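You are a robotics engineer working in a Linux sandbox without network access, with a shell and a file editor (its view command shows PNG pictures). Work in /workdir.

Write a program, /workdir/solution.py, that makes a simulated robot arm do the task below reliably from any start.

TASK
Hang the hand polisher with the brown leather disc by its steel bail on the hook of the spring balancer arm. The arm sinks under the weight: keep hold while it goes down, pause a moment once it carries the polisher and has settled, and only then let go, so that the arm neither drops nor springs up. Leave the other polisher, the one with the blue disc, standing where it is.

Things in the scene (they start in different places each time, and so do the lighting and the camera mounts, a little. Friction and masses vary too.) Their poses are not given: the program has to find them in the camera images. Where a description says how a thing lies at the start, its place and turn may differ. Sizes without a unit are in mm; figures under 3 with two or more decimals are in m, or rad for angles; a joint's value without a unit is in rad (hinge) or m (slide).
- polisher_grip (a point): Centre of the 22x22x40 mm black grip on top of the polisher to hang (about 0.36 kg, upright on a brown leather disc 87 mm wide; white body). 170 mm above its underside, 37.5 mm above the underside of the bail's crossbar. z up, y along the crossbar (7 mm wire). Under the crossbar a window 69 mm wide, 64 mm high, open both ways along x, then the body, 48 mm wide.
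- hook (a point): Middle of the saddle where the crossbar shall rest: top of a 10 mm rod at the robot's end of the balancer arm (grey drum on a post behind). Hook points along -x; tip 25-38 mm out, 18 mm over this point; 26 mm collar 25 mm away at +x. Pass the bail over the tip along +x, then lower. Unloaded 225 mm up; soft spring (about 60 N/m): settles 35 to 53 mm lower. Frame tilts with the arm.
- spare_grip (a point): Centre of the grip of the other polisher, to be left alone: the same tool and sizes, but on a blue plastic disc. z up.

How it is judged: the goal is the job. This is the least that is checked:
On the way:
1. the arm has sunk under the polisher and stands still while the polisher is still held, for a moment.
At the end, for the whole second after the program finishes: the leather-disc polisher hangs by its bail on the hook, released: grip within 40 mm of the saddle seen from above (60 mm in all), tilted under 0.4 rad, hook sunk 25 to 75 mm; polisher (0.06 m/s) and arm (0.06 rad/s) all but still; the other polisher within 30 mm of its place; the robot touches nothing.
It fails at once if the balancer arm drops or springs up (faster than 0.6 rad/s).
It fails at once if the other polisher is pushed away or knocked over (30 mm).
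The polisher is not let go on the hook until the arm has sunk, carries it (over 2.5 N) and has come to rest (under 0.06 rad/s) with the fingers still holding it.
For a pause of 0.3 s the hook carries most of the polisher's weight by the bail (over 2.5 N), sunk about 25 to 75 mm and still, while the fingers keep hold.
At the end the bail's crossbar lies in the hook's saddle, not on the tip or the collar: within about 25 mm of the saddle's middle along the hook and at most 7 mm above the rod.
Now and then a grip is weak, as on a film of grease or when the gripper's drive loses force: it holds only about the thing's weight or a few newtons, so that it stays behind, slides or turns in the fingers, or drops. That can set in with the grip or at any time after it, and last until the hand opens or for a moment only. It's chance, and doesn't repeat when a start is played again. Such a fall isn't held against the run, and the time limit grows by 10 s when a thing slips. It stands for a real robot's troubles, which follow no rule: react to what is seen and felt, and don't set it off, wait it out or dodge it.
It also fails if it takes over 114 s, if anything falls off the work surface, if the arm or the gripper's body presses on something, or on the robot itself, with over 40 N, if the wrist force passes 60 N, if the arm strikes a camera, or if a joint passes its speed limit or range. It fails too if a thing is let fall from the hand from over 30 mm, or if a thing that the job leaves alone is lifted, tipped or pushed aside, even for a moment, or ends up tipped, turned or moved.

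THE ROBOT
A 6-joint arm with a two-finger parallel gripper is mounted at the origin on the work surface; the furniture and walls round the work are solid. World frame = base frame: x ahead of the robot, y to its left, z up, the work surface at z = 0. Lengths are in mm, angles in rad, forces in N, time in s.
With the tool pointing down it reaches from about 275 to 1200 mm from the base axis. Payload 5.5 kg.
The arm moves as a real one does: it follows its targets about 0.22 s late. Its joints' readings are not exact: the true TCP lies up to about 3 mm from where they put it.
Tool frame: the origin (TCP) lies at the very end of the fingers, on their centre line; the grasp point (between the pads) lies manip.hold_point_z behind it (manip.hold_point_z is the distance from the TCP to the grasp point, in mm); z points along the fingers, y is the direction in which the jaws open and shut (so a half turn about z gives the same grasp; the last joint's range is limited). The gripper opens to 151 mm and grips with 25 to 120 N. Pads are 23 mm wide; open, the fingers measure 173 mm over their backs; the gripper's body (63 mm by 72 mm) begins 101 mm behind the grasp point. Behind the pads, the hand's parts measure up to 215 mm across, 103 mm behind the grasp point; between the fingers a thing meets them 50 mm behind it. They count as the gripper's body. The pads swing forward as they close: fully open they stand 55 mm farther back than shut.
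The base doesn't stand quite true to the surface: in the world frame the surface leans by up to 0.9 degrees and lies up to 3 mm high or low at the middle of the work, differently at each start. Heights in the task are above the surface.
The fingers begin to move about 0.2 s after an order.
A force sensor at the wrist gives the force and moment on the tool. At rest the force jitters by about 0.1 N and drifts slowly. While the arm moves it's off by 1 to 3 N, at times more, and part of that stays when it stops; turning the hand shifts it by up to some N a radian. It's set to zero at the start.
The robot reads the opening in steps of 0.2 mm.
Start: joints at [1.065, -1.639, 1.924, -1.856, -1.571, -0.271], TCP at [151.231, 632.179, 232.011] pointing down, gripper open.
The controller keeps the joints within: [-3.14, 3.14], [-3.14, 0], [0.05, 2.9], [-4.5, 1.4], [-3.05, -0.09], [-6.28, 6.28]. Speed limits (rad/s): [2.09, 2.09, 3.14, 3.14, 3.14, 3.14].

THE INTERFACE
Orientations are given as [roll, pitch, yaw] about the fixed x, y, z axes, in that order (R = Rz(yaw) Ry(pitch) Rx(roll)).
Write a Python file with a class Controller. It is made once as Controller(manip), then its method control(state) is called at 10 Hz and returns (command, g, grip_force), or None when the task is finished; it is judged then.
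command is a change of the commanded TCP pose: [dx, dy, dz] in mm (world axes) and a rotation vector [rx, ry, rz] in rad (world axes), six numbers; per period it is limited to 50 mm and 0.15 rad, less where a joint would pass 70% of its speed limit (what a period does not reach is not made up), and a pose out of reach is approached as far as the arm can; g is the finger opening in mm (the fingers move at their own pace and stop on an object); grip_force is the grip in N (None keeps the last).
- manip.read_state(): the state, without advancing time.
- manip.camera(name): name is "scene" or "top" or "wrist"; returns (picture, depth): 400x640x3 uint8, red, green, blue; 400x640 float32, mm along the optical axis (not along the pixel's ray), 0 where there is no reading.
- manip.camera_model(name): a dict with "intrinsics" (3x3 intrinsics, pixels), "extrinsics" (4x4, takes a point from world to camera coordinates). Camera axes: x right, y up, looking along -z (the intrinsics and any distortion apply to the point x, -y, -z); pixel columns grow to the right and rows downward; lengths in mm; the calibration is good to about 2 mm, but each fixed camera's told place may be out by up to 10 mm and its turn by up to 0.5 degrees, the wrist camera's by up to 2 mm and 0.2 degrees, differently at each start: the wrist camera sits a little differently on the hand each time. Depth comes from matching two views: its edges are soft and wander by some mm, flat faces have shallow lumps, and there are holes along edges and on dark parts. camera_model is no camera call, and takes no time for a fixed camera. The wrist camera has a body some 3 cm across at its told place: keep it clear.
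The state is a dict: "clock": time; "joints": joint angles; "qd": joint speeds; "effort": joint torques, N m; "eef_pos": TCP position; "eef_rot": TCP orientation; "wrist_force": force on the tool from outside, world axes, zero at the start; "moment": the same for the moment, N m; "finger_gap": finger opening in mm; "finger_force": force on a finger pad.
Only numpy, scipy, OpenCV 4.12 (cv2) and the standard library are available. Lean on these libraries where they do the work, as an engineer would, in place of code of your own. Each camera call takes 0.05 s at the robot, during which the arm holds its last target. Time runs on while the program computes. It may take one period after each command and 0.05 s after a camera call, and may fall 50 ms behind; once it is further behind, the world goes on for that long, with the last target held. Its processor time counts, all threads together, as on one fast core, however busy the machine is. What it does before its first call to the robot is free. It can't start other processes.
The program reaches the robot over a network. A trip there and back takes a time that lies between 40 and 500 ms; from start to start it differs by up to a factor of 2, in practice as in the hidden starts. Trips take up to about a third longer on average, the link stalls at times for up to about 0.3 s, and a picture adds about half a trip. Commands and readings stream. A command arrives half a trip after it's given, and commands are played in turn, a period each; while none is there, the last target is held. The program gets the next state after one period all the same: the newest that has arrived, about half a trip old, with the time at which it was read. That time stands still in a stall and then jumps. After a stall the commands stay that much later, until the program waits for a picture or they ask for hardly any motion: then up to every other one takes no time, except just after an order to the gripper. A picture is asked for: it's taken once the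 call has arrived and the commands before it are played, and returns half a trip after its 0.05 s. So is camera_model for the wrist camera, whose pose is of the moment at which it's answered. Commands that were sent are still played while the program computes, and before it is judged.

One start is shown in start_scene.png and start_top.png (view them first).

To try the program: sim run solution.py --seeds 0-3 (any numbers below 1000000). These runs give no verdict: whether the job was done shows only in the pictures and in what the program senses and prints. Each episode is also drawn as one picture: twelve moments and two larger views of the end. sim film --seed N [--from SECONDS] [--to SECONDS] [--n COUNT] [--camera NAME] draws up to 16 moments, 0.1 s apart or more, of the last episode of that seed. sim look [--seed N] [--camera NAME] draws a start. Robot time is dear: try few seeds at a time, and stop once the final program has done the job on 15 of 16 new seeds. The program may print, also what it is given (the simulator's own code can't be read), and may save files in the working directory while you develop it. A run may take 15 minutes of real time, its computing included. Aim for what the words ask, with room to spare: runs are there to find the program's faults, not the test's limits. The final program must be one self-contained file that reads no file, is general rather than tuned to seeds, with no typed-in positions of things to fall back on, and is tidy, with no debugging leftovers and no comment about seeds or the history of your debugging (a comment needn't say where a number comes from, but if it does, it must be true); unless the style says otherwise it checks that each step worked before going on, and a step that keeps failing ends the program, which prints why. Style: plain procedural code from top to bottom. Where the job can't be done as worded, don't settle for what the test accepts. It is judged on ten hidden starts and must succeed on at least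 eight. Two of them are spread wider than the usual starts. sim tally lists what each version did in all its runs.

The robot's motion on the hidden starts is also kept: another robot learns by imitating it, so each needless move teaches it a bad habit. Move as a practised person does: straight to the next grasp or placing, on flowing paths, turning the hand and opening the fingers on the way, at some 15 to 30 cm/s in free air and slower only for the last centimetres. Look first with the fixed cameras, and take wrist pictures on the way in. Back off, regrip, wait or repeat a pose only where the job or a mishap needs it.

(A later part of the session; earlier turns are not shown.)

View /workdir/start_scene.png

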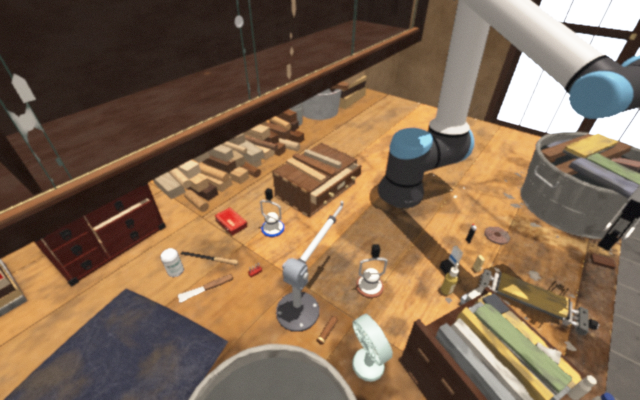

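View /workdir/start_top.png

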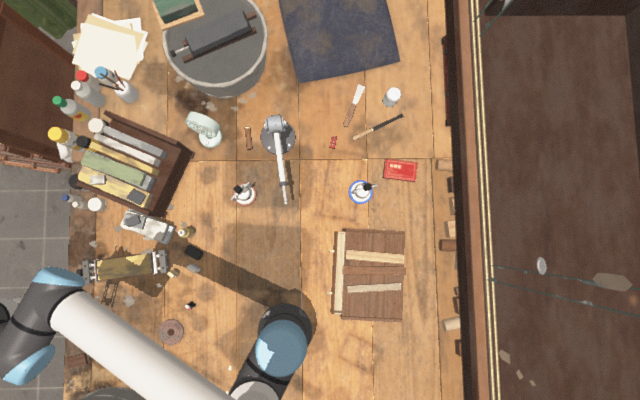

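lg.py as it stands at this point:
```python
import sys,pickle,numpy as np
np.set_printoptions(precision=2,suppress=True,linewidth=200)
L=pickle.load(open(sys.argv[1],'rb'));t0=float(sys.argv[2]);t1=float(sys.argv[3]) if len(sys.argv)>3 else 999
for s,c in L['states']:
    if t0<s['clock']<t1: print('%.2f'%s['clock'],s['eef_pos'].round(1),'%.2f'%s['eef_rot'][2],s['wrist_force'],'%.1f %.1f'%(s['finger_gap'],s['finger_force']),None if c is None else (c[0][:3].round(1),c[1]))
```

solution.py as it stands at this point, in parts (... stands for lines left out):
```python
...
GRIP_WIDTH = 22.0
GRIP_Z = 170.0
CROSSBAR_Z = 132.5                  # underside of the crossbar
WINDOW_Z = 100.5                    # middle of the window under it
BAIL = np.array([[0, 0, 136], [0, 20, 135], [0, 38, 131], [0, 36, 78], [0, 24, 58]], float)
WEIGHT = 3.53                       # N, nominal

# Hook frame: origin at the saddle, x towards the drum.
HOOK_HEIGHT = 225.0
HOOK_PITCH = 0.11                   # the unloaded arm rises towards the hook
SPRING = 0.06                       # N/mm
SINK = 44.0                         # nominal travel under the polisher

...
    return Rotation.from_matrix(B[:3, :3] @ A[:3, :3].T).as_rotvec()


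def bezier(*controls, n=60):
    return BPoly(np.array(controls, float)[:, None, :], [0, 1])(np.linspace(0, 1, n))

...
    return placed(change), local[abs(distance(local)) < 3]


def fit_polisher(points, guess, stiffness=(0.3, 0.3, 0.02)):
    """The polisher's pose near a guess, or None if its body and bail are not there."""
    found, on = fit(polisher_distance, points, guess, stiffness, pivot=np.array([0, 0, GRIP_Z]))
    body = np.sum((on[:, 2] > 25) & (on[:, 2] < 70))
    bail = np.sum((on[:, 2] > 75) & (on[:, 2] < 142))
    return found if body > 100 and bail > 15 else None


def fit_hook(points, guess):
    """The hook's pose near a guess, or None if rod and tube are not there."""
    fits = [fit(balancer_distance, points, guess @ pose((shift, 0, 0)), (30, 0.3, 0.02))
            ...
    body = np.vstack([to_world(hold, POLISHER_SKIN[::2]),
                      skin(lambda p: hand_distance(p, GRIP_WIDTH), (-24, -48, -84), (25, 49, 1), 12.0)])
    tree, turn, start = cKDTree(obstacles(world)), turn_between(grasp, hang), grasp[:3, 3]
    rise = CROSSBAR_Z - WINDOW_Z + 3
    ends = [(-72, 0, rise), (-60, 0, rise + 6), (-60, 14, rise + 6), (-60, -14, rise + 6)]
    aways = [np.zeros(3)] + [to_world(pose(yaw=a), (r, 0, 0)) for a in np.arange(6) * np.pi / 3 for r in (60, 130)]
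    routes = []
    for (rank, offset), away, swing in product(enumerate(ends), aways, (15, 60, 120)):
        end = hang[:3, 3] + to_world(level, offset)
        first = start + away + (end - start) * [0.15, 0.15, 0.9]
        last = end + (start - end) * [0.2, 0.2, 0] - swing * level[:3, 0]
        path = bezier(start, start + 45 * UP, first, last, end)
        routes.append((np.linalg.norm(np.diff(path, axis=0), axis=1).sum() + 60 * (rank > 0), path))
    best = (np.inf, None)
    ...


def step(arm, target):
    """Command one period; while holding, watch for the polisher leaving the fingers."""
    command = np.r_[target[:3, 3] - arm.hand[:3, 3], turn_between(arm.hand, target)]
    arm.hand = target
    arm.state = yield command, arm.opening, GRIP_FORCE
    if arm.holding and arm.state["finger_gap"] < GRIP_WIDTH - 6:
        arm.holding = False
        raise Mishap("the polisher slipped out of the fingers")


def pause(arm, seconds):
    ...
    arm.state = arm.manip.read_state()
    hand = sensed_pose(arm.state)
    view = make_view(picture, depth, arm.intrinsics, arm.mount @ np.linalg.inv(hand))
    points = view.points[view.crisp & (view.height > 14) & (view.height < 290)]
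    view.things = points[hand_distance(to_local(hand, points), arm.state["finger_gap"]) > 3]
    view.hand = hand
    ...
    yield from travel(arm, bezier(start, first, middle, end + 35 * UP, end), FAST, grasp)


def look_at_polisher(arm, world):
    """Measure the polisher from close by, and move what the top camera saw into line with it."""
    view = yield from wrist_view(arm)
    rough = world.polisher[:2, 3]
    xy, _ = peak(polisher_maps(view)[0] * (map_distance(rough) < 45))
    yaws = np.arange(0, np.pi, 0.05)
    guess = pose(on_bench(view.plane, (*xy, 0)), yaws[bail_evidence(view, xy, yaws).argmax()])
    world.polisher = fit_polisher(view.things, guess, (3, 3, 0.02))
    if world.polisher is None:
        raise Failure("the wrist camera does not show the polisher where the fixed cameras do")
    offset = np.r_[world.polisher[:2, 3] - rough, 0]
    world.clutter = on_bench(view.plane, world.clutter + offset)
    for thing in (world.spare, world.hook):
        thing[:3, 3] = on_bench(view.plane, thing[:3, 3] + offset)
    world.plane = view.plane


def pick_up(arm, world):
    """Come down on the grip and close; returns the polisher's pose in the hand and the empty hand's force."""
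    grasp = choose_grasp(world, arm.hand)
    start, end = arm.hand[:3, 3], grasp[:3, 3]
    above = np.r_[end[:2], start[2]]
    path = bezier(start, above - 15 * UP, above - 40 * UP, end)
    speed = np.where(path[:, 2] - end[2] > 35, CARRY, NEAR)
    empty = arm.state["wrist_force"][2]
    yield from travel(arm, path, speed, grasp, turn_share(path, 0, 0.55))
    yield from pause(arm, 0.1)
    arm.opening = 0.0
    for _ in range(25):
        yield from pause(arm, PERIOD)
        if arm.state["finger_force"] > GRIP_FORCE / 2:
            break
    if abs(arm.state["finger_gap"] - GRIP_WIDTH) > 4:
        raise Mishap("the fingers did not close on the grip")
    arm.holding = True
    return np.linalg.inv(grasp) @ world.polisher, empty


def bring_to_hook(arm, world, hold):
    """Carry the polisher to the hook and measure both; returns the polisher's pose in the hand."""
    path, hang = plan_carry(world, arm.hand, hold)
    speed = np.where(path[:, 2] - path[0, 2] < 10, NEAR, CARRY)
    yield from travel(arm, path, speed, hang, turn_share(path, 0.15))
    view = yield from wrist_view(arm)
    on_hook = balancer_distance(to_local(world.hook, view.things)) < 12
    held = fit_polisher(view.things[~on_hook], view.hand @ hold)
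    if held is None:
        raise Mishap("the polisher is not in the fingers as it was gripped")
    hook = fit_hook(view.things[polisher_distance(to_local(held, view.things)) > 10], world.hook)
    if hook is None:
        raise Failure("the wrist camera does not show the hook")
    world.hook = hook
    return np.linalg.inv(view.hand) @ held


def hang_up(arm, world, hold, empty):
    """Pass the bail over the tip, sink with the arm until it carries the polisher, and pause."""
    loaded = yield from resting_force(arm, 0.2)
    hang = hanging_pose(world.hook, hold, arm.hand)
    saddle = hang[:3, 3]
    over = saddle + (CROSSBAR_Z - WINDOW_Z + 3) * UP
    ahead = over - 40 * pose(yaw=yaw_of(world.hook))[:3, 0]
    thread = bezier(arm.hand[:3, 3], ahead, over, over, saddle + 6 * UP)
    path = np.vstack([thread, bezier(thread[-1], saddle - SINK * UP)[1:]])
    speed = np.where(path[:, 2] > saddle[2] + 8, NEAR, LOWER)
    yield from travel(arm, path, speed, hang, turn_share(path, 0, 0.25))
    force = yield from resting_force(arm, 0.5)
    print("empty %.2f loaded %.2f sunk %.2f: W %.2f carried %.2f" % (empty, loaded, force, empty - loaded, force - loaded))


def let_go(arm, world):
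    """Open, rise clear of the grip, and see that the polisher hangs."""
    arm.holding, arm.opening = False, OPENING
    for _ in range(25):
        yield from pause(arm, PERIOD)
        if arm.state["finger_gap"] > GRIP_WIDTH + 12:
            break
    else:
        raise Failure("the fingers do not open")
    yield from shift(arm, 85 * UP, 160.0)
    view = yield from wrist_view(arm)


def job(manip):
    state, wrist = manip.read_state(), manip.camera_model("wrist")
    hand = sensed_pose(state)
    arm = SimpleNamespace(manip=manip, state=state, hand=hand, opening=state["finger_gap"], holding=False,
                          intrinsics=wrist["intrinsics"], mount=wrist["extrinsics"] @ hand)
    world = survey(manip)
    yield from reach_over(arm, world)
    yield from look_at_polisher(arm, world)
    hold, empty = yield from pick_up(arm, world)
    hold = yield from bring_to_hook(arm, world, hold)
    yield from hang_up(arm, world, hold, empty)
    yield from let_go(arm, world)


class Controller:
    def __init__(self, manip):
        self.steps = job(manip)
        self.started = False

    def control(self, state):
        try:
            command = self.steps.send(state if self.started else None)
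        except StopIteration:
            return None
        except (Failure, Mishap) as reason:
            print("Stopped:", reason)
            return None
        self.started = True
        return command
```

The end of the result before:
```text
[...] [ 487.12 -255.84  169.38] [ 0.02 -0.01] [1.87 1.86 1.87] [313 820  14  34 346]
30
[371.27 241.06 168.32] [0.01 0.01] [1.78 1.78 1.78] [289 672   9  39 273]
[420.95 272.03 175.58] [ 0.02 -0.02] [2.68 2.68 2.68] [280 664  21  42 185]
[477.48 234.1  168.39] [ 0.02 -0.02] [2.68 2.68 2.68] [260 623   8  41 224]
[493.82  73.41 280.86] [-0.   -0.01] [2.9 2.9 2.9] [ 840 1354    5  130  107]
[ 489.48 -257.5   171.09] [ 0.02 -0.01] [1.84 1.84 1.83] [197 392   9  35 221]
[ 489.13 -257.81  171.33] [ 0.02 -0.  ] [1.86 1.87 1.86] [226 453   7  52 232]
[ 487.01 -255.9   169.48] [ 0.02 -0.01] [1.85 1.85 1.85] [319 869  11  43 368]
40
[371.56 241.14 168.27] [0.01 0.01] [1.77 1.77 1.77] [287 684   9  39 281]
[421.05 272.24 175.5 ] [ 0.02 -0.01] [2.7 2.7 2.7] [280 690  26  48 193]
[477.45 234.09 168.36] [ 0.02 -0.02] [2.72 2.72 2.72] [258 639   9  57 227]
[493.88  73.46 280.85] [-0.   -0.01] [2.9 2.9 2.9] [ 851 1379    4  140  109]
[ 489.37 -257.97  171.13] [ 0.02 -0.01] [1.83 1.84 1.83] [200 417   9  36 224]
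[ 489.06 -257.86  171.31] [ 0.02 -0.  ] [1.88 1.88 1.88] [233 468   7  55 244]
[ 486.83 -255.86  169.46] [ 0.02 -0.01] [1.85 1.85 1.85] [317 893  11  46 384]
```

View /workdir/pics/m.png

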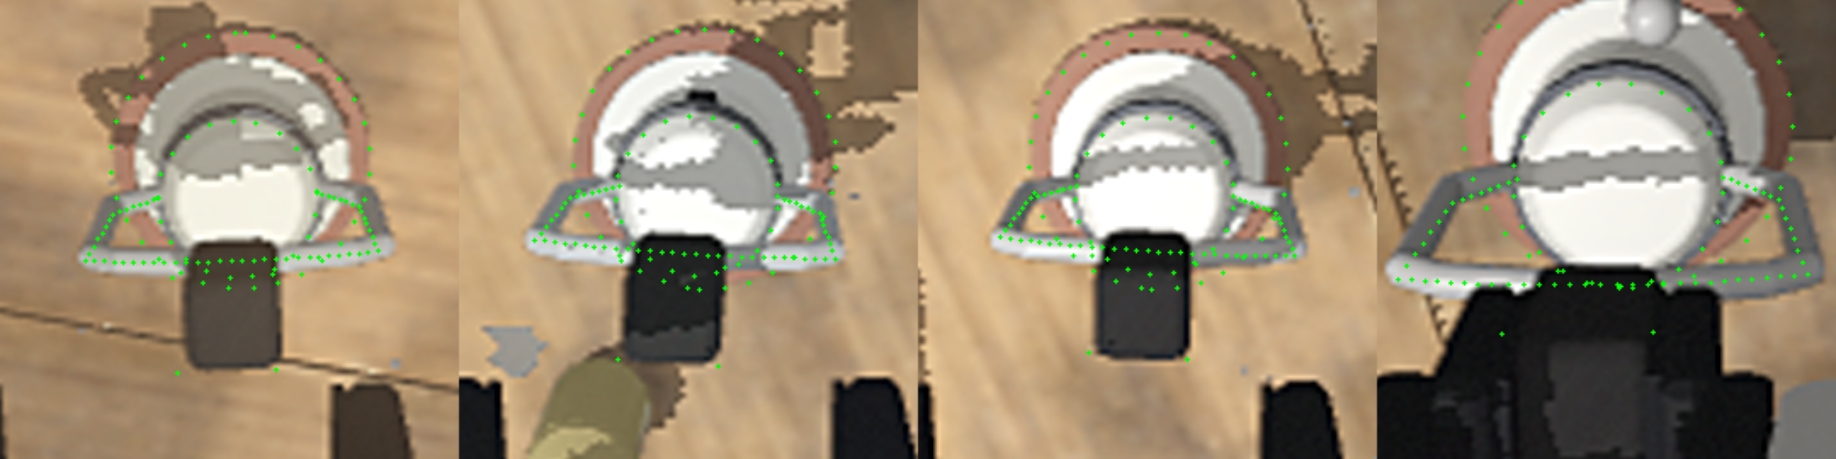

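```bash
cd /workdir; python3 - <<'E'
s=open('solution.py').read()
def rep(a,b):
    global s
    assert s.count(a)==1,a
    s=s.replace(a,b)
rep("[0, 36, 78], [0, 24, 58]","[0, 38, 74], [0, 24, 55]")
rep("(view.height > 14) & (view.height < 290)","(view.height > 14) & (view.height < 330)")
rep("body > 100 and bail > 15","body > 100 and bail > 8")
rep("""SPRING = 0.06 ""","""ARM_LENGTH = 222.0                  # saddle to pivot
THREAD = 35.0                       # crossbar over the saddle with the tip in the middle of the window
SPRING = 0.06 """)
rep("WINDOW_Z = 100.5                    # middle of the window under it\n","")
rep("""    rise = CROSSBAR_Z - WINDOW_Z + 3
    ends = [(-72, 0, rise), (-60, 0, rise + 6), (-60, 14, rise + 6), (-60, -14, rise + 6)]
""","""    lifted = start + 40 * UP        # straight up first: fingers that slip off must not drag the grip over
    ends = [(-72, 0, THREAD)] + [(-60, side, THREAD + 6) for side in (0, 14, -14)]
""")
rep("path = bezier(start, start + 45 * UP, first, last, end)","path = np.vstack([bezier(start, lifted, n=10)[:-1], bezier(lifted, lifted + 25 * UP, first, last, end, n=51)])")
rep("[0.15, 0.15, 0.9]","[0.15, 0.15, 0.95]")
rep("""    if arm.holding and arm.state["finger_gap"] < GRIP_WIDTH - 6:
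        arm.holding = False
        raise Mishap("the polisher slipped out of the fingers")
""","""    if np.linalg.norm(arm.state["wrist_force"]) > 35:
        raise Failure("the hand ran into something")
    if arm.holding:
        if arm.state["finger_gap"] < GRIP_WIDTH - 8:
            raise Mishap("the polisher slipped out of the fingers")
        arm.last_held = arm.state["eef_pos"]
""")
rep('''    """Command one period; while holding, watch for the polisher leaving the fingers."""''','''    """Command one period, watching for a collision and for the polisher leaving the fingers."""''')
rep('''def fit_hook(points, guess):''','''def fit_standing(view, near, reach):
    """The pose of a polisher that stands within reach of a place, or None."""
    score, blue = polisher_maps(view)
    xy, _ = peak(score * (map_distance(near) < reach) * (cv2.dilate(blue, np.ones((21, 21))) < 0.15))
    yaws = np.arange(0, np.pi, 0.05)
    guess = pose(on_bench(view.plane, (*xy, 0)), pitch=-view.plane[0], roll=view.plane[1])
    found = fit_polisher(view.things, guess @ pose(yaw=yaws[bail_evidence(view, xy, yaws).argmax()]), 2.0)
    return found if found is not None and abs(found[2, 3] - guess[2, 3]) < 12 else None


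def fit_hanging(view, hook):
    """The pose of a polisher that hangs on the hook, or None."""
    sunk = hook @ pose((ARM_LENGTH, 0, 0), pitch=-SINK / ARM_LENGTH) @ pose((-ARM_LENGTH, 0, 0))
    points = view.things[balancer_distance(to_local(sunk, view.things)) > 6]
    found = fit_polisher(points, pose(hook[:3, 3] - (SINK + CROSSBAR_Z) * UP, yaw_of(hook)), 0.1)
    if found is None:
        return None
    along, aside, up = crossbar_from_saddle(found, hook)
    return found if abs(along) < 45 and abs(aside) < 30 and -75 < up < -20 else None


def fit_held(view, hook, hold):
    """The pose of the polisher in the fingers, where it may have slid or turned, or None."""
    points = view.things[balancer_distance(to_local(hook, view.things)) > 12]
    for slide, swing in product((0, 25), (0, 0.35, -0.35)):
        slipped = pose((0, 0, slide - 18), pitch=swing) @ pose((0, 0, 18))
        found = fit_polisher(points, view.hand @ slipped @ hold, 0.2)
        if found is not None:
            return found
    return None


def fit_hook(points, guess):''')
rep('''def fit_polisher(points, guess, stiffness=(0.3, 0.3, 0.02)):''','''def fit_polisher(points, guess, tilt_stiffness):''')
rep("guess, stiffness, pivot=np.array([0, 0, GRIP_Z]))","guess, (tilt_stiffness, tilt_stiffness, 0.02), GRIP_Z * UP)")
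rep('''def bezier(''','''def crossbar_from_saddle(polisher, hook):
    """Where the crossbar is from the unloaded saddle: along the hook, aside and up."""
    return to_local(pose(hook[:3, 3], yaw_of(hook)), to_world(polisher, CROSSBAR_Z * UP))


def bezier(''')
s=s[:s.index("def look_at_polisher")]+'''def look_at_polisher(arm, world):
    """Measure the polisher from close by, and move what the top camera saw into line with it."""
    rough = world.polisher[:2, 3]
    for _ in range(2):
        view = yield from wrist_view(arm)
        world.polisher = fit_standing(view, rough, 45)
        if world.polisher is not None:
            break
    else:
        raise Failure("the wrist camera does not show the polisher where the fixed cameras do")
    offset = np.r_[world.polisher[:2, 3] - rough, 0]
    world.clutter = on_bench(view.plane, world.clutter + offset)
    for thing in (world.spare, world.hook):
        thing[:3, 3] = on_bench(view.plane, thing[:3, 3] + offset)


def open_fingers(arm):
    arm.holding, arm.opening = False, OPENING
    for _ in range(30):
        yield from pause(arm, PERIOD)
        if arm.state["finger_gap"] > GRIP_WIDTH + 8:
            return
    raise Failure("the fingers do not open")


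def close_fingers(arm):
    """Close on the grip; returns whether the fingers press as hard as they were told to."""
    arm.opening = 0.0
    touching = 0
    for _ in range(30):
        yield from pause(arm, PERIOD)
        touching += arm.state["finger_gap"] < GRIP_WIDTH + 3
        firm = arm.state["finger_force"] > 0.7 * GRIP_FORCE
        if touching >= (2 if firm else 6):
            break
    if not GRIP_WIDTH - 8 < arm.state["finger_gap"] < GRIP_WIDTH + 3:
        raise Mishap("the fingers did not close on the grip")
    return firm


def pick_up(arm, world):
    """Come down on the grip and take it; returns the polisher's pose in the hand."""
    arm.empty_force = yield from resting_force(arm, 0.1)
    grasp = choose_grasp(world, arm.hand)
    start, end = arm.hand[:3, 3], grasp[:3, 3]
    above = np.r_[end[:2], start[2]]
    path = bezier(start, above - 0.1 * (above - end), above - 0.3 * (above - end), end)
    speed = np.where(path[:, 2] - end[2] > 35, CARRY, NEAR)
    arm.last_held = end
    yield from travel(arm, path, speed, grasp, turn_share(path, 0, 0.55))
    yield from pause(arm, 0.1)
    for _ in range(ATTEMPTS):
        if (yield from close_fingers(arm)):
            arm.holding = True
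            return np.linalg.inv(grasp) @ world.polisher
        print("The grip is weak: taking it again.")
        yield from open_fingers(arm)
    raise Failure("the fingers keep gripping too weakly")


def carry_to_hook(arm, world, hold):
    path, hang = plan_carry(world, arm.hand, hold)
    speed = np.where(path[:, 2] - path[0, 2] < 10, NEAR, CARRY)
    yield from travel(arm, path, speed, hang, turn_share(path, 0.15))


def look_at_hook(arm, world, hold):
    """Measure the hook and the polisher in one picture; returns the polisher's pose in the hand."""
    for _ in range(2):
        view = yield from wrist_view(arm)
        yield from pause(arm, PERIOD)
        held = fit_held(view, world.hook, hold)
        if held is not None:
            hook = fit_hook(view.things[polisher_distance(to_local(held, view.things)) > 10], world.hook)
            if hook is not None:
                world.hook = hook
                return np.linalg.inv(view.hand) @ held
    raise Failure("the wrist camera does not show the polisher in front of the hook")


def lower_onto_hook(arm, world, hold):
    """Pass the bail over the tip and sink with the arm; returns whether the hook has taken the weight."""
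    loaded = yield from resting_force(arm, 0.2)
    weight = np.clip((2 * (arm.empty_force - loaded) + WEIGHT) / 3, 0.85 * WEIGHT, 1.15 * WEIGHT)
    hang = hanging_pose(world.hook, hold, arm.hand)
    start, saddle, ahead = arm.hand[:3, 3], hang[:3, 3], pose(yaw=yaw_of(world.hook))[:3, 0]
    over = saddle + THREAD * UP
    gate = over - 48 * ahead                                    # in line, just short of the tip
    if (gate - start) @ ahead > 0:
        lead_in = bezier(start, gate - (gate - start) @ ahead * ahead / 2, gate, n=20)
        entry = np.vstack([lead_in, bezier(gate, over, over, saddle + 6 * UP)[1:]])
    else:
        entry = bezier(start, saddle + 12 * UP, saddle + 6 * UP)
    path = np.vstack([entry, bezier(entry[-1], saddle - SINK * UP)[1:]])
    speed = np.where(path[:, 2] > saddle[2] + 8, NEAR, LOWER)
    yield from travel(arm, path, speed, hang, turn_share(path, 0, 0.15))

    for _ in range(ATTEMPTS):
        carried = (yield from resting_force(arm, 0.4)) - loaded
        print("empty %.2f loaded %.2f weight %.2f carried %.2f" % (arm.empty_force, loaded, weight, carried))
        if carried < 1.0:
            yield from travel(arm, np.vstack([arm.hand[:3, 3], path[::-1]]), LOWER)
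            return False
        if abs(weight - carried) < 0.4 and carried > 2.9:
            return True
        yield from shift(arm, np.clip((carried - weight) / SPRING, -12, 30) * UP, LOWER)
    raise Failure("the balancer does not settle with the polisher's weight")


def let_go(arm, world):
    """Open, rise clear of the grip, and see that the polisher hangs in the saddle."""
    yield from open_fingers(arm)
    print("released %.2f" % arm.state["wrist_force"][2])
    yield from shift(arm, 85 * UP, 160.0)
    hanging = fit_hanging((yield from wrist_view(arm)), world.hook)
    if hanging is None:
        raise Mishap("the polisher is not seen on the hook")
    along, aside, up = crossbar_from_saddle(hanging, world.hook)
    if abs(along) > 22 or hanging[2, 2] < np.cos(0.3):
        raise Mishap("the bail does not lie in the saddle")
    print(f"The polisher hangs {abs(along):.0f} mm from the saddle's middle; the hook has sunk {-up:.0f} mm.")
    print(along, aside, hanging[:3, 2])


def find_again(arm, world):
    """After a mishap, look where the polisher was last held; returns whether it hangs on the hook."""
    yield from open_fingers(arm)
    place = arm.last_held[:2]
    for back in (25, 90, -60):
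        start, end = arm.hand[:3, 3], np.r_[place - back * arm.hand[:2, 0], LOOK_HEIGHT + 35]
        clear = np.r_[start[:2], end[2]]
        yield from travel(arm, bezier(start, clear, clear, end), CARRY, pose(yaw=yaw_of(arm.hand), roll=np.pi))
        view = yield from wrist_view(arm)
        hanging = fit_hanging(view, world.hook)
        world.polisher = fit_standing(view, place, 200) if hanging is None else hanging
        if world.polisher is not None:
            return hanging is not None
    raise Failure("the polisher neither stands on the bench nor hangs on the hook")


def job(manip):
    state, wrist = manip.read_state(), manip.camera_model("wrist")
    hand = sensed_pose(state)
    arm = SimpleNamespace(manip=manip, state=state, hand=hand, opening=state["finger_gap"], holding=False,
                          intrinsics=wrist["intrinsics"], mount=wrist["extrinsics"] @ hand)
    world = survey(manip)
    yield from reach_over(arm, world)
    yield from look_at_polisher(arm, world)
    on_hook = False
    for attempt in range(ATTEMPTS):
        if attempt:
            on_hook = yield from find_again(arm, world)
        try:
            hold = yield from pick_up(arm, world)
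            if on_hook:                 # take the weight off the arm, to seat the bail afresh
                yield from shift(arm, (12 - crossbar_from_saddle(world.polisher, world.hook)[2]) * UP, LOWER)
            else:
                yield from carry_to_hook(arm, world, hold)
            for _ in range(2):
                hold = yield from look_at_hook(arm, world, hold)
                if (yield from lower_onto_hook(arm, world, hold)):
                    break
            else:
                raise Failure("the bail keeps missing the hook")
            yield from let_go(arm, world)
            return
        except Mishap as mishap:
            print("Mishap:", mishap)
    raise Failure(f"the polisher is not hung after {ATTEMPTS} attempts")


class Controller:
    def __init__(self, manip):
        self.steps = job(manip)
        self.started = False

    def control(self, state):
        try:
            command = self.steps.send(state if self.started else None)
        except StopIteration:
            return None
        except Failure as reason:
            print("Stopped:", reason)
            return None
        self.started = True
        return command
'''
open('solution.py','w').write(s)
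E
mkdir -p old; mv runs/* old/; cat solution.py tail.py > dev.py; sim run dev.py --seeds 0,1,7,15
```

```text
seed 0: ran (21.01 s, 0.72 s of it while the program computed)
  peaks (forces smoothed over 0.04 s; joint_speed as a share of its limit): {'wrist_N': 13.67, 'joint_speed': 0.22}
  printed:
     fitP grip [420.47 271.95 175.56] d [ 1.69 -0.93 -0.81] [-0.   -0.01  0.02]
     fitP grip [478.26  63.67 298.68] d [ 0.16 -0.66 -0.84] [0.   0.01 0.01]
     fitH [549.45  30.26 227.89] [ 0.95 -0.29 -0.1 ] d [  5.34 -10.14   1.14]
    empty 0.08 loaded -3.38 weight 3.49 carried 3.75
    released 0.24
     fitP grip [549.06  29.95 226.21] d [-0.29 -0.41  4.82] [ 0.01  0.01 -0.03]
    The polisher hangs 1 mm from the saddle's middle; the hook has sunk 39 mm.
    -0.5294502402945029 0.002912076827113009 [ 0.   -0.01  1.  ]
    runs/213957869.pkl
seed 1: ran (20.79 s, 0.68 s of it while the program computed)
  peaks (forces smoothed over 0.04 s; joint_speed as a share of its limit): {'wrist_N': 5.36, 'joint_speed': 0.29}
  printed:
     fitP grip [371.48 241.27 168.24] d [-7.6   1.54  0.01] [-0.    0.01  0.24]
     fitP grip [508.38  51.74 291.86] d [-0.04  1.43  0.58] [-0.01  0.    0.  ]
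     fitH [583.23  35.62 220.48] [ 0.98 -0.19 -0.12] d [4.07 0.54 1.81]
    empty 0.08 loaded -3.29 weight 3.42 carried 3.46
    released 0.22
     fitP grip [583.97  37.47 216.2 ] d [0.38 1.95 2.22] [-0.    0.01  0.01]
    The polisher hangs 0 mm from the saddle's middle; the hook has sunk 42 mm.
    0.11018819024715466 1.7965419938657696 [0.01 0.   1.  ]
    runs/213958203.pkl
seed 7: ran (19.62 s, 0.79 s of it while the program computed)
  peaks (forces smoothed over 0.04 s; joint_speed as a share of its limit): {'wrist_N': 4.41, 'joint_speed': 0.27}
  printed:
     fitP grip [483.03 180.8  170.12] d [-1.28 -2.69 -0.  ] [-0.01  0.   -0.05]
     fitP grip [447.17 146.11 297.42] d [-0.61  0.16  0.79] [ 0.    0.   -0.01]
     fitH [514.68 115.36 225.44] [ 0.96 -0.27 -0.1 ] d [ 0.6  -9.26  1.04]
    empty 0.09 loaded -3.36 weight 3.48 carried 3.69
    released 0.12
     fitP grip [512.96 114.77 223.16] d [-1.49 -1.03  4.23] [ 0.04 -0.    0.01]
    The polisher hangs 1 mm from the saddle's middle; the hook has sunk 40 mm.
    -1.4781222221362849 0.34310344126321984 [-0.01 -0.04  1.  ]
    runs/213958848.pkl
seed 15: ran (25.02 s, 0.68 s of it while the program computed)
  peaks (forces smoothed over 0.04 s; joint_speed as a share of its limit): {'wrist_N': 9.36, 'joint_speed': 0.3}
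  printed:
     fitP grip [ 491.41 -383.62  161.84] d [ 3.67  0.04 -0.08] [-0.   -0.01 -0.07]
     fitP grip [488.57 170.87 297.01] d [ 1.23 -1.38 -2.26] [-0.    0.   -0.03]
     fitH [548.03 138.8  223.72] [ 0.89 -0.45 -0.11] d [-5.51  1.54 -4.1 ]
    empty 0.18 loaded -3.70 weight 3.76 carried 3.60
    released 0.35
     fitP grip [549.38 141.04 210.04] d [ 0.19  2.61 -7.18] [-0.01  0.01  0.04]
    The polisher hangs 0 mm from the saddle's middle; the hook has sunk 51 mm.
    -0.20218917830236827 2.1828481257101147 [0.01 0.01 1.  ]
    runs/213965274.pkl
seed 0 drawn, picture: /workdir/pics/film_15_0.png
seed 1 drawn, picture: /workdir/pics/film_15_1.png
seed 7 drawn, picture: /workdir/pics/film_15_7.png
seed 15 drawn, picture: /workdir/pics/film_15_15.png
4 run
```

View /workdir/pics/film_15_7.png

View /workdir/pics/film_15_15.png

```bash
cd /workdir; python3 lg.py runs/213957869.pkl 7.5 10.5; echo; python3 lg.py runs/213958848.pkl 7 17; sim tally
```

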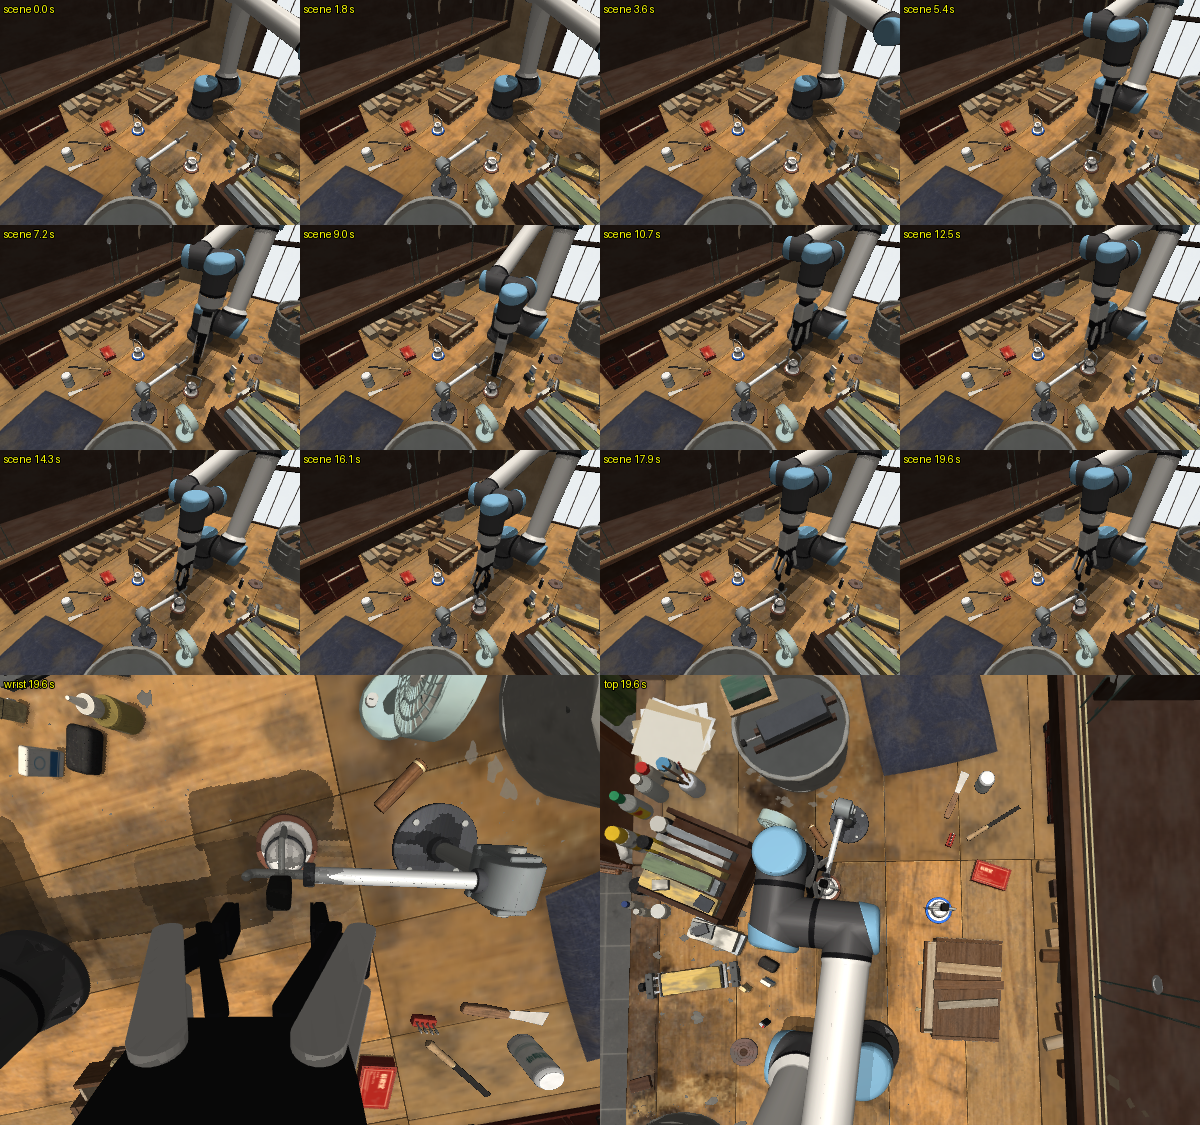

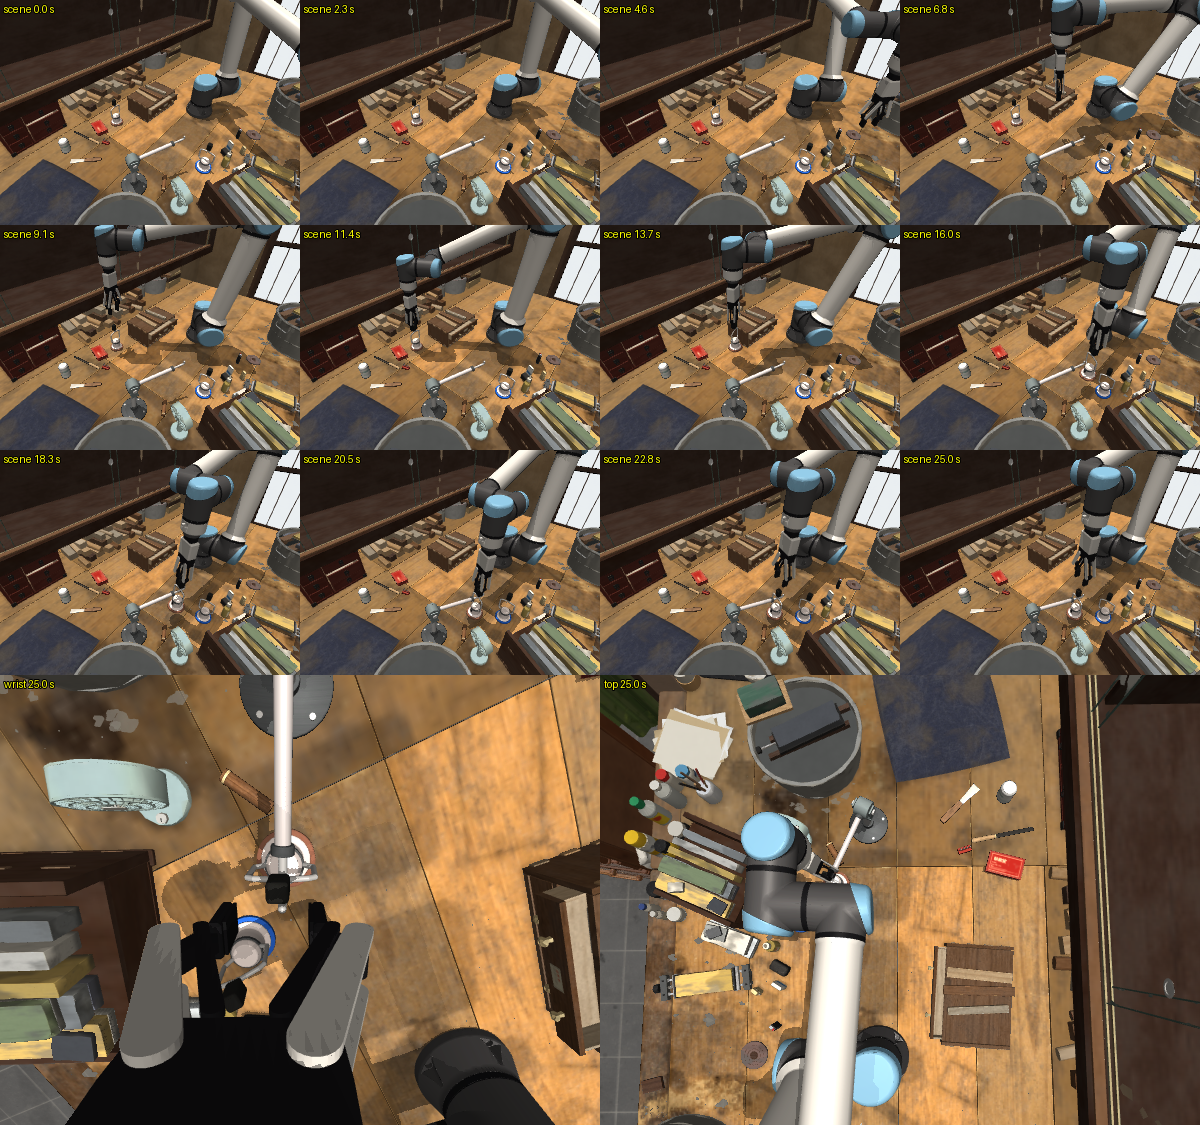

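```text
7.53 [423.9 264.4 274.4] -0.44 [ 0.65 -0.78  0.39] 52.0 0.0 (array([-0. ,  0. , -8.5]), 52.0)
7.61 [423.6 265.2 272.8] -0.44 [ 0.5  -0.92  0.31] 52.0 0.0 (array([-0. ,  0. , -8.5]), 52.0)
7.73 [422.7 267.4 266.2] -0.44 [ 0.2  -0.32  0.95] 52.0 0.0 (array([-0. ,  0. , -5.9]), 52.0)
7.83 [422.  269.1 257.3] -0.44 [ 0.61 -0.3   0.55] 52.0 0.0 (array([-0.,  0., -3.]), 52.0)
7.92 [421.6 270.5 245.1] -0.43 [0.19 0.52 1.22] 52.0 0.0 (array([0., 0., 0.]), 52.0)
8.04 [421.1 271.6 225.5] -0.43 [ 0.26 -0.63 -0.58] 52.0 0.0 (array([0., 0., 0.]), 0.0)
8.12 [420.8 271.9 213.2] -0.43 [-0.1  -0.68 -0.07] 52.0 0.0 (array([0., 0., 0.]), 0.0)
8.18 [420.7 272.  206.7] -0.42 [-0.12 -0.33 -0.31] 52.0 0.0 (array([0., 0., 0.]), 0.0)
8.28 [420.5 272.2 195.4] -0.42 [ 0.63 -0.79 -0.24] 52.0 0.0 (array([0., 0., 0.]), 0.0)
8.45 [420.4 272.3 178.9] -0.42 [-0.13 -0.92  0.  ] 52.0 0.0 (array([0., 0., 0.]), 0.0)
8.55 [420.3 272.3 171.1] -0.42 [ 0.52 -1.02 -0.54] 52.0 0.0 (array([0., 0., 0.]), 0.0)
8.62 [420.3 272.3 166.6] -0.42 [ 0.47 -1.52 -0.84] 52.0 0.0 (array([0., 0., 0.]), 0.0)
8.75 [420.2 272.3 162.1] -0.42 [ 0.77 -0.69 -0.26] 52.0 0.0 (array([0., 0., 0.]), 0.0)
8.85 [420.2 272.3 160.7] -0.42 [ 0.32 -0.69 -0.41] 37.6 0.0 (array([0., 0., 0.]), 0.0)
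8.95 [420.2 272.3 160. ] -0.42 [-0.94 -1.29  6.64] 21.7 6.5 (array([0., 0., 0.]), 0.0)
9.03 [420.8 272.3 160.4] -0.42 [-2.23 -3.18 11.21] 20.0 60.1 (array([-0. ,  0. ,  3.2]), 0.0)
9.13 [420.8 272.3 160.4] -0.42 [-2.76 -3.32 12.26] 20.0 60.2 (array([0. , 0. , 5.8]), 0.0)
9.24 [420.9 272.3 160.4] -0.42 [-2.96 -3.4  12.67] 20.0 60.3 (array([ 0.,  0., 11.]), 0.0)
9.34 [420.9 272.3 160.4] -0.42 [-2.94 -3.41 12.93] 20.0 60.3 (array([ 0. ,  0. , 15.5]), 0.0)
9.44 [420.9 272.3 160.4] -0.42 [-3.07 -3.44 13.15] 20.0 60.3 (array([ 4. , -8.2, 16.4]), 0.0)
9.49 [420.9 272.3 160.4] -0.42 [-3.03 -3.47 12.98] 20.0 60.3 (array([  7.3, -16.2,  11.3]), 0.0)
9.59 [420.9 272.3 160.4] -0.42 [-3.   -3.45 13.05] 20.0 60.3 (array([  7.1, -17.3,   9.6]), 0.0)
9.74 [420.9 272.3 160.5] -0.42 [-2.35 -2.88  9.83] 20.0 59.9 (array([  6.7, -17.8,   8.7]), 0.0)
9.85 [420.2 272.3 160.9] -0.42 [ 0.44 -0.95 -3.73] 19.8 59.9 (array([  6.1, -18.3,   8.2]), 0.0)
9.93 [419.9 272.2 163.2] -0.42 [ 0.08 -0.63 -4.2 ] 19.8 59.9 (array([  5.4, -18.7,   7.7]), 0.0)
10.03 [419.9 272.2 169.1] -0.42 [ 0.6   0.09 -4.83] 19.8 59.9 (array([  4.5, -19.1,   7.3]), 0.0)
10.14 [420.1 272.  179.9] -0.42 [ 0.26  0.4  -4.74] 19.8 59.9 (array([  3.4, -19.5,   6.7]), 0.0)
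10.25 [422.  268.7 194.2] -0.42 [-1.19  0.8  -3.19] 19.8 59.9 (array([  2.3, -20. ,   5.9]), 0.0)
10.35 [426.2 260.2 207.5] -0.42 [ 0.09 -0.63 -3.5 ] 19.8 59.9 (array([  1.7, -19.6,   4.3]), 0.0)
10.45 [432.  247.3 219.2] -0.41 [ 0.05  0.44 -3.38] 19.8 59.9 (array([  2.4, -15.6,   2. ]), 0.0)
10.49 [434.6 241.1 223.6] -0.41 [ 0.74 -1.03 -2.99] 19.8 59.9 (array([  3.4, -10.8,   0.6]), 0.0)

7.04 [481.6 175.4 271.6] 1.82 [-0.52  0.27  1.06] 52.0 0.0 (array([ 0. ,  0. , -8.8]), 52.0)
7.11 [482.  176.4 267.9] 1.82 [-0.09  0.24  0.86] 52.0 0.0 (array([ 0. ,  0. , -8.8]), 52.0)
7.23 [482.6 178.2 255.8] 1.82 [-0.68 -0.03  1.6 ] 52.0 0.0 (array([ 0. ,  0. , -6.2]), 52.0)
7.31 [483.1 179.1 245.4] 1.82 [0.29 0.17 1.19] 52.0 0.0 (array([ 0. ,  0. , -3.2]), 52.0)
7.41 [483.4 180.  229.1] 1.82 [-0.49 -0.16 -0.19] 52.0 0.0 (array([0., 0., 0.]), 52.0)
7.55 [483.3 180.5 207.2] 1.82 [-0.32 -0.11 -0.3 ] 52.0 0.0 (array([0., 0., 0.]), 0.0)
7.64 [483.3 180.7 195.7] 1.82 [ 0.49  0.29 -0.74] 52.0 0.0 (array([0., 0., 0.]), 0.0)
7.74 [483.3 180.8 185.1] 1.82 [ 0.33  0.25 -0.71] 52.0 0.0 (array([0., 0., 0.]), 0.0)
7.83 [483.3 180.8 176.5] 1.82 [ 0.19  0.2  -0.73] 52.0 0.0 (array([0., 0., 0.]), 0.0)
7.93 [483.2 180.8 167.9] 1.82 [-0.06  0.12 -0.67] 52.0 0.0 (array([0., 0., 0.]), 0.0)
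8.03 [483.1 180.8 161.4] 1.82 [-0.14 -0.26 -0.35] 52.0 0.0 (array([0., 0., 0.]), 0.0)
8.13 [483.  180.8 157.4] 1.82 [-0.36  0.32 -0.14] 52.0 0.0 (array([0., 0., 0.]), 0.0)
8.19 [483.  180.8 156.1] 1.82 [-0.33  0.13 -0.31] 52.0 0.0 (array([0., 0., 0.]), 0.0)
8.29 [483.1 180.8 155. ] 1.82 [ 0.06 -0.31 -0.42] 48.2 0.0 (array([0., 0., 0.]), 0.0)
8.35 [483.1 180.8 154.6] 1.82 [ 0.17 -0.16 -0.39] 39.0 0.0 (array([0., 0., 0.]), 0.0)
8.52 [483.5 180.8 154.6] 1.82 [ 1.32 -0.26  4.24] 20.0 60.0 (array([0., 0., 0.]), 0.0)
8.59 [483.6 180.8 154.6] 1.82 [ 1.22 -0.17  4.03] 20.0 60.0 (array([-0. ,  0. ,  3.3]), 0.0)
8.87 [483.6 180.8 154.6] 1.82 [ 1.09 -0.22  4.25] 20.0 60.0 (array([0. , 0. , 6.4]), 0.0)
8.94 [483.6 180.8 154.6] 1.82 [ 1.   -0.24  4.35] 20.0 60.0 (array([ 0. ,  0. , 11.8]), 0.0)
9.04 [483.6 180.8 154.6] 1.82 [ 1.05 -0.24  4.45] 20.0 60.0 (array([ 0. ,  0. , 15.4]), 0.0)
9.18 [483.6 180.8 154.6] 1.82 [ 1.02 -0.29  4.24] 20.0 60.0 (array([-4.5, -0.5, 16.8]), 0.0)
9.29 [483.6 180.8 154.6] 1.82 [ 1.19 -0.22  3.59] 20.0 60.0 (array([-8.9, -1.4, 14.4]), 0.0)
9.37 [483.3 180.8 154.8] 1.82 [ 0.12 -0.36 -3.28] 20.0 59.8 (array([-9.3, -2.1, 13.3]), 0.0)
9.47 [482.8 180.9 155.8] 1.82 [-0.29 -0.05 -4.04] 20.0 59.8 (array([-9.1, -3.2, 13.2]), 0.0)
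9.57 [482.7 180.8 159.4] 1.82 [-0.12  0.58 -4.2 ] 20.0 59.8 (array([-8. , -5. , 13.5]), 0.0)
9.65 [482.7 180.8 165.1] 1.82 [-0.26  0.31 -4.17] 20.0 59.8 (array([-3.4, -7.4, 11.4]), 0.0)
9.76 [482.7 180.8 176.7] 1.81 [ 0.54  0.11 -4.6 ] 20.0 59.8 (array([ 2.9, -8.3,  5.8]), 0.0)
9.87 [480.9 180.5 191.6] 1.76 [ 1.12  1.05 -3.74] 20.0 59.8 (array([ 3.8, -5.5,  1.2]), 0.0)
9.98 [475.1 179.6 208.7] 1.69 [ 1.18  0.44 -3.63] 20.0 59.8 (array([ 1.3, -1.9,  0.1]), 0.0)
10.08 [467.7 178.1 222.8] 1.62 [ 0.34  0.34 -4.29] 20.0 59.9 (array([0., 0., 0.]), 0.0)
10.18 [460.6 176.2 234.6] 1.55 [-0.14  0.14 -3.07] 20.0 59.9 (array([0., 0., 0.]), 0.0)
10.28 [453.5 173.5 245.9] 1.49 [-0.46  0.47 -3.89] 20.0 59.9 (array([0., 0., 0.]), 0.0)
10.38 [447.  168.6 258.3] 1.41 [-1.37  0.01 -2.49] 20.0 59.8 (array([0., 0., 0.]), 0.0)
10.47 [444.4 162.9 267.5] 1.36 [-0.59 -0.51 -3.16] 20.0 59.8 (array([0., 0., 0.]), 0.0)
11.28 [447.7 145.7 280.6] 1.27 [ 0.12  0.12 -3.36] 20.0 59.8 (array([0., 0., 0.]), 0.0)
11.37 [447.7 145.7 280.6] 1.27 [ 0.07  0.11 -3.36] 20.0 59.8 (array([0., 0., 0.]), 0.0)
11.37 [447.7 145.7 280.6] 1.27 [ 0.07  0.11 -3.36] 20.0 59.8 (array([ 1.4, -2.1,  0. ]), 0.0)
11.37 [447.7 145.7 280.6] 1.27 [ 0.07  0.11 -3.36] 20.0 59.8 (array([ 4.3, -5.5,  0.1]), 0.0)
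11.67 [447.7 145.7 280.7] 1.27 [ 0.16  0.1  -3.41] 20.0 59.8 (array([ 6.3, -5.7,  0.1]), 0.0)
11.79 [447.7 145.7 280.7] 1.27 [ 0.28  0.04 -3.42] 20.0 59.8 (array([ 7.8, -4.1,  0. ]), 0.0)
11.88 [447.7 145.7 280.6] 1.27 [ 0.1   0.13 -3.33] 20.0 59.8 (array([ 8.6, -2.4, -0. ]), 0.0)
11.93 [447.7 145.7 280.7] 1.27 [ 0.27  0.11 -3.37] 20.0 59.8 (array([ 8.6, -2.4, -0.1]), 0.0)
12.01 [447.7 145.7 280.7] 1.27 [ 0.18  0.05 -3.38] 20.0 59.8 (array([ 8.6, -2.4, -0.3]), 0.0)
12.14 [447.8 145.6 280.7] 1.27 [-0.06  0.39 -3.36] 20.0 59.8 (array([ 8.6, -2.4, -0.8]), 0.0)
12.30 [449.5 143.2 280.7] 1.28 [-0.39  0.52 -3.28] 20.0 59.8 (array([ 8.1, -2.3, -2.9]), 0.0)
12.41 [453.3 139.1 280.7] 1.28 [-0.62  0.16 -3.48] 20.0 59.8 (array([ 4.3, -1.2, -7.5]), 0.0)
12.51 [458.6 134.7 280.8] 1.29 [-0.84 -0.14 -3.41] 20.0 59.8 (array([ 0.8, -0.2, -8.9]), 0.0)
12.60 [464.8 131.1 280.9] 1.30 [-0.   -0.48 -4.05] 20.0 59.8 (array([ 0.1, -0. , -7. ]), 0.0)
12.68 [471.2 128.4 280.9] 1.30 [ 0.04  0.4  -3.32] 20.0 59.8 (array([ 0. , -0. , -4.5]), 0.0)
12.77 [478.  126.  280.9] 1.30 [-0.36  0.2  -3.24] 20.0 59.8 (array([ 0. , -0. , -4.5]), 0.0)
12.90 [489.2 122.5 280.5] 1.31 [-0.47  0.39 -2.7 ] 20.0 59.8 (array([ 0. ,  0. , -4.5]), 0.0)
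13.01 [498.3 119.8 279.4] 1.31 [ 0.4  -0.14 -2.71] 20.0 59.8 (array([ 0. ,  0. , -4.5]), 0.0)
13.11 [505.6 117.8 276.2] 1.31 [ 0.31 -0.29 -2.02] 20.0 59.8 (array([ 0. ,  0. , -4.5]), 0.0)
13.18 [509.5 116.6 272.1] 1.31 [ 0.38  0.17 -2.92] 20.0 59.8 (array([ 0. ,  0. , -4.5]), 0.0)
13.28 [512.4 115.8 265.8] 1.31 [ 0.62 -0.21 -3.32] 20.0 59.8 (array([ 0. ,  0. , -4.5]), 0.0)
13.39 [514.  115.3 258. ] 1.31 [-0.38 -0.45 -3.58] 20.0 59.8 (array([ 0. , -0. , -4.5]), 0.0)
13.48 [514.6 115.2 252.8] 1.31 [ 0.23 -0.2  -3.66] 20.0 59.8 (array([ 0. ,  0. , -4.5]), 0.0)
13.58 [514.9 115.1 247.8] 1.31 [ 0.31 -0.27 -3.57] 20.0 59.8 (array([ 0. ,  0. , -4.5]), 0.0)
13.62 [514.9 115.1 245.8] 1.31 [-0.    0.38 -2.2 ] 20.0 59.9 (array([ 0. ,  0. , -4.5]), 0.0)
13.72 [515.1 115.1 241.3] 1.31 [-0.33  0.08 -2.25] 20.0 59.9 (array([ 0. ,  0. , -2.4]), 0.0)
13.89 [515.2 115.1 233.8] 1.31 [-0.39  0.41 -1.93] 20.0 60.0 (array([0., 0., 0.]), 0.0)
13.98 [515.2 115.1 229.7] 1.31 [-0.24  0.75 -1.33] 20.0 60.1 (array([0., 0., 0.]), 0.0)
14.06 [515.2 115.1 226.3] 1.31 [-0.45  0.48 -0.84] 20.0 60.1 (array([0., 0., 0.]), 0.0)
14.17 [515.2 115.1 221.5] 1.31 [-0.47  0.57 -0.28] 20.0 60.1 (array([0., 0., 0.]), 0.0)
14.29 [515.2 115.1 216. ] 1.31 [-0.51  0.95 -0.03] 20.0 60.2 (array([0., 0., 0.]), 0.0)
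14.38 [515.3 115.1 212.3] 1.31 [ 0.31  1.03 -0.3 ] 20.0 60.2 (array([0., 0., 0.]), 0.0)
14.47 [515.3 115.1 208.1] 1.31 [ 0.4   0.8  -0.13] 20.0 60.2 (array([0., 0., 0.]), 0.0)
14.61 [515.3 115.1 204.4] 1.31 [ 0.51  0.73 -0.5 ] 20.0 60.2 (array([0., 0., 0.]), 0.0)
14.69 [515.3 115.1 203.3] 1.31 [0.57 0.57 0.15] 20.0 60.2 (array([0., 0., 0.]), 0.0)
14.78 [515.3 115.1 202.7] 1.31 [0.55 0.55 0.24] 20.0 60.2 (array([0., 0., 0.]), 0.0)
14.89 [515.4 115.1 202.4] 1.31 [0.65 0.48 0.42] 20.0 60.2 (array([0., 0., 0.]), 0.0)
14.99 [515.4 115.1 202.3] 1.31 [0.47 0.44 0.38] 20.0 60.2 (array([0., 0., 0.]), 0.0)
15.10 [515.4 115.1 202.3] 1.31 [0.6  0.5  0.24] 20.0 60.2 (array([0., 0., 0.]), 0.0)
15.19 [515.4 115.1 202.2] 1.31 [0.59 0.57 0.35] 20.0 60.2 (array([0., 0., 0.]), 52.0)
15.29 [515.4 115.1 202.2] 1.31 [0.6  0.43 0.35] 20.0 60.2 (array([0., 0., 0.]), 52.0)
15.41 [515.4 115.1 202.2] 1.31 [0.51 0.45 0.34] 20.0 60.2 (array([0., 0., 0.]), 52.0)
15.50 [515.4 115.1 202.2] 1.31 [0.65 0.49 0.32] 20.0 60.2 (array([0., 0., 0.]), 52.0)
15.59 [515.4 115.1 202.2] 1.31 [0.52 0.51 0.32] 20.0 60.2 (array([0., 0., 0.]), 52.0)
15.69 [515.4 115.1 202.2] 1.31 [0.59 0.48 0.31] 20.0 60.2 (array([0., 0., 0.]), 52.0)
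15.80 [515.4 115.1 202.2] 1.31 [0.56 0.52 0.3 ] 20.0 60.2 (array([0., 0., 0.]), 52.0)
15.89 [515.4 115.1 202.2] 1.31 [0.56 0.44 0.28] 20.0 60.2 (array([0., 0., 0.]), 52.0)
15.99 [515.3 115.  202.2] 1.31 [-0.04 -0.17  0.12] 33.0 0.0 (array([ 0. , -0. ,  2.3]), 52.0)
16.05 [515.3 115.  202.1] 1.31 [-0.02 -0.25  0.19] 42.2 0.0 (array([0. , 0. , 6.7]), 52.0)
16.13 [515.3 115.  202.2] 1.31 [ 0.02 -0.22 -0.13] 51.8 0.0 (array([ 0. , -0. , 11.2]), 52.0)
16.23 [515.3 115.  202.2] 1.31 [-0.01 -0.22 -0.08] 52.0 0.0 (array([ 0. ,  0. , 14.8]), 52.0)
16.39 [515.3 115.  202.2] 1.31 [ 0.02 -0.22  0.02] 52.0 0.0 (array([ 0. ,  0. , 15.1]), 52.0)
16.49 [515.3 115.  202.2] 1.31 [ 0.01 -0.3  -0.02] 52.0 0.0 (array([ 0. , -0. , 14.8]), 52.0)
16.60 [515.3 115.  202.2] 1.31 [ 0.03 -0.2  -0.14] 52.0 0.0 (array([ 0. ,  0. , 11.2]), 52.0)
16.71 [515.2 115.  203.3] 1.31 [ 0.2  -0.01 -0.59] 52.0 0.0 (array([0. , 0. , 6.7]), 52.0)
16.76 [515.2 115.  204.7] 1.31 [ 0.21  0.06 -0.99] 52.0 0.0 (array([0. , 0. , 2.3]), 52.0)
16.85 [515.1 115.  209.3] 1.31 [ 0.08 -0.25 -0.74] 52.0 0.0 (array([0., 0., 0.]), 52.0)
16.95 [515.2 115.  217.9] 1.31 [-0.    0.28 -0.29] 52.0 0.0 (array([0., 0., 0.]), 52.0)
version 1, probe.py: 6 runs, on seeds 0-5; peak wrist force 0 N, highest fall 0 mm, largest shift of a thing to be left alone 0 mm
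version 2, probe.py: 2 runs, on seeds 6-7; peak wrist force 2 N, highest fall 0 mm, largest shift of a thing to be left alone 0 mm
version 3, dev.py: 3 runs, on seeds 0-2; peak wrist force 9 N, highest fall 0 mm, largest shift of a thing to be left alone 0 mm
version 4, dev.py: 4 runs, on seeds 0-1,7,15; peak wrist force 14 N, highest fall 0 mm, largest shift of a thing to be left alone 0 mm
The program as it stands hasn't run.
```

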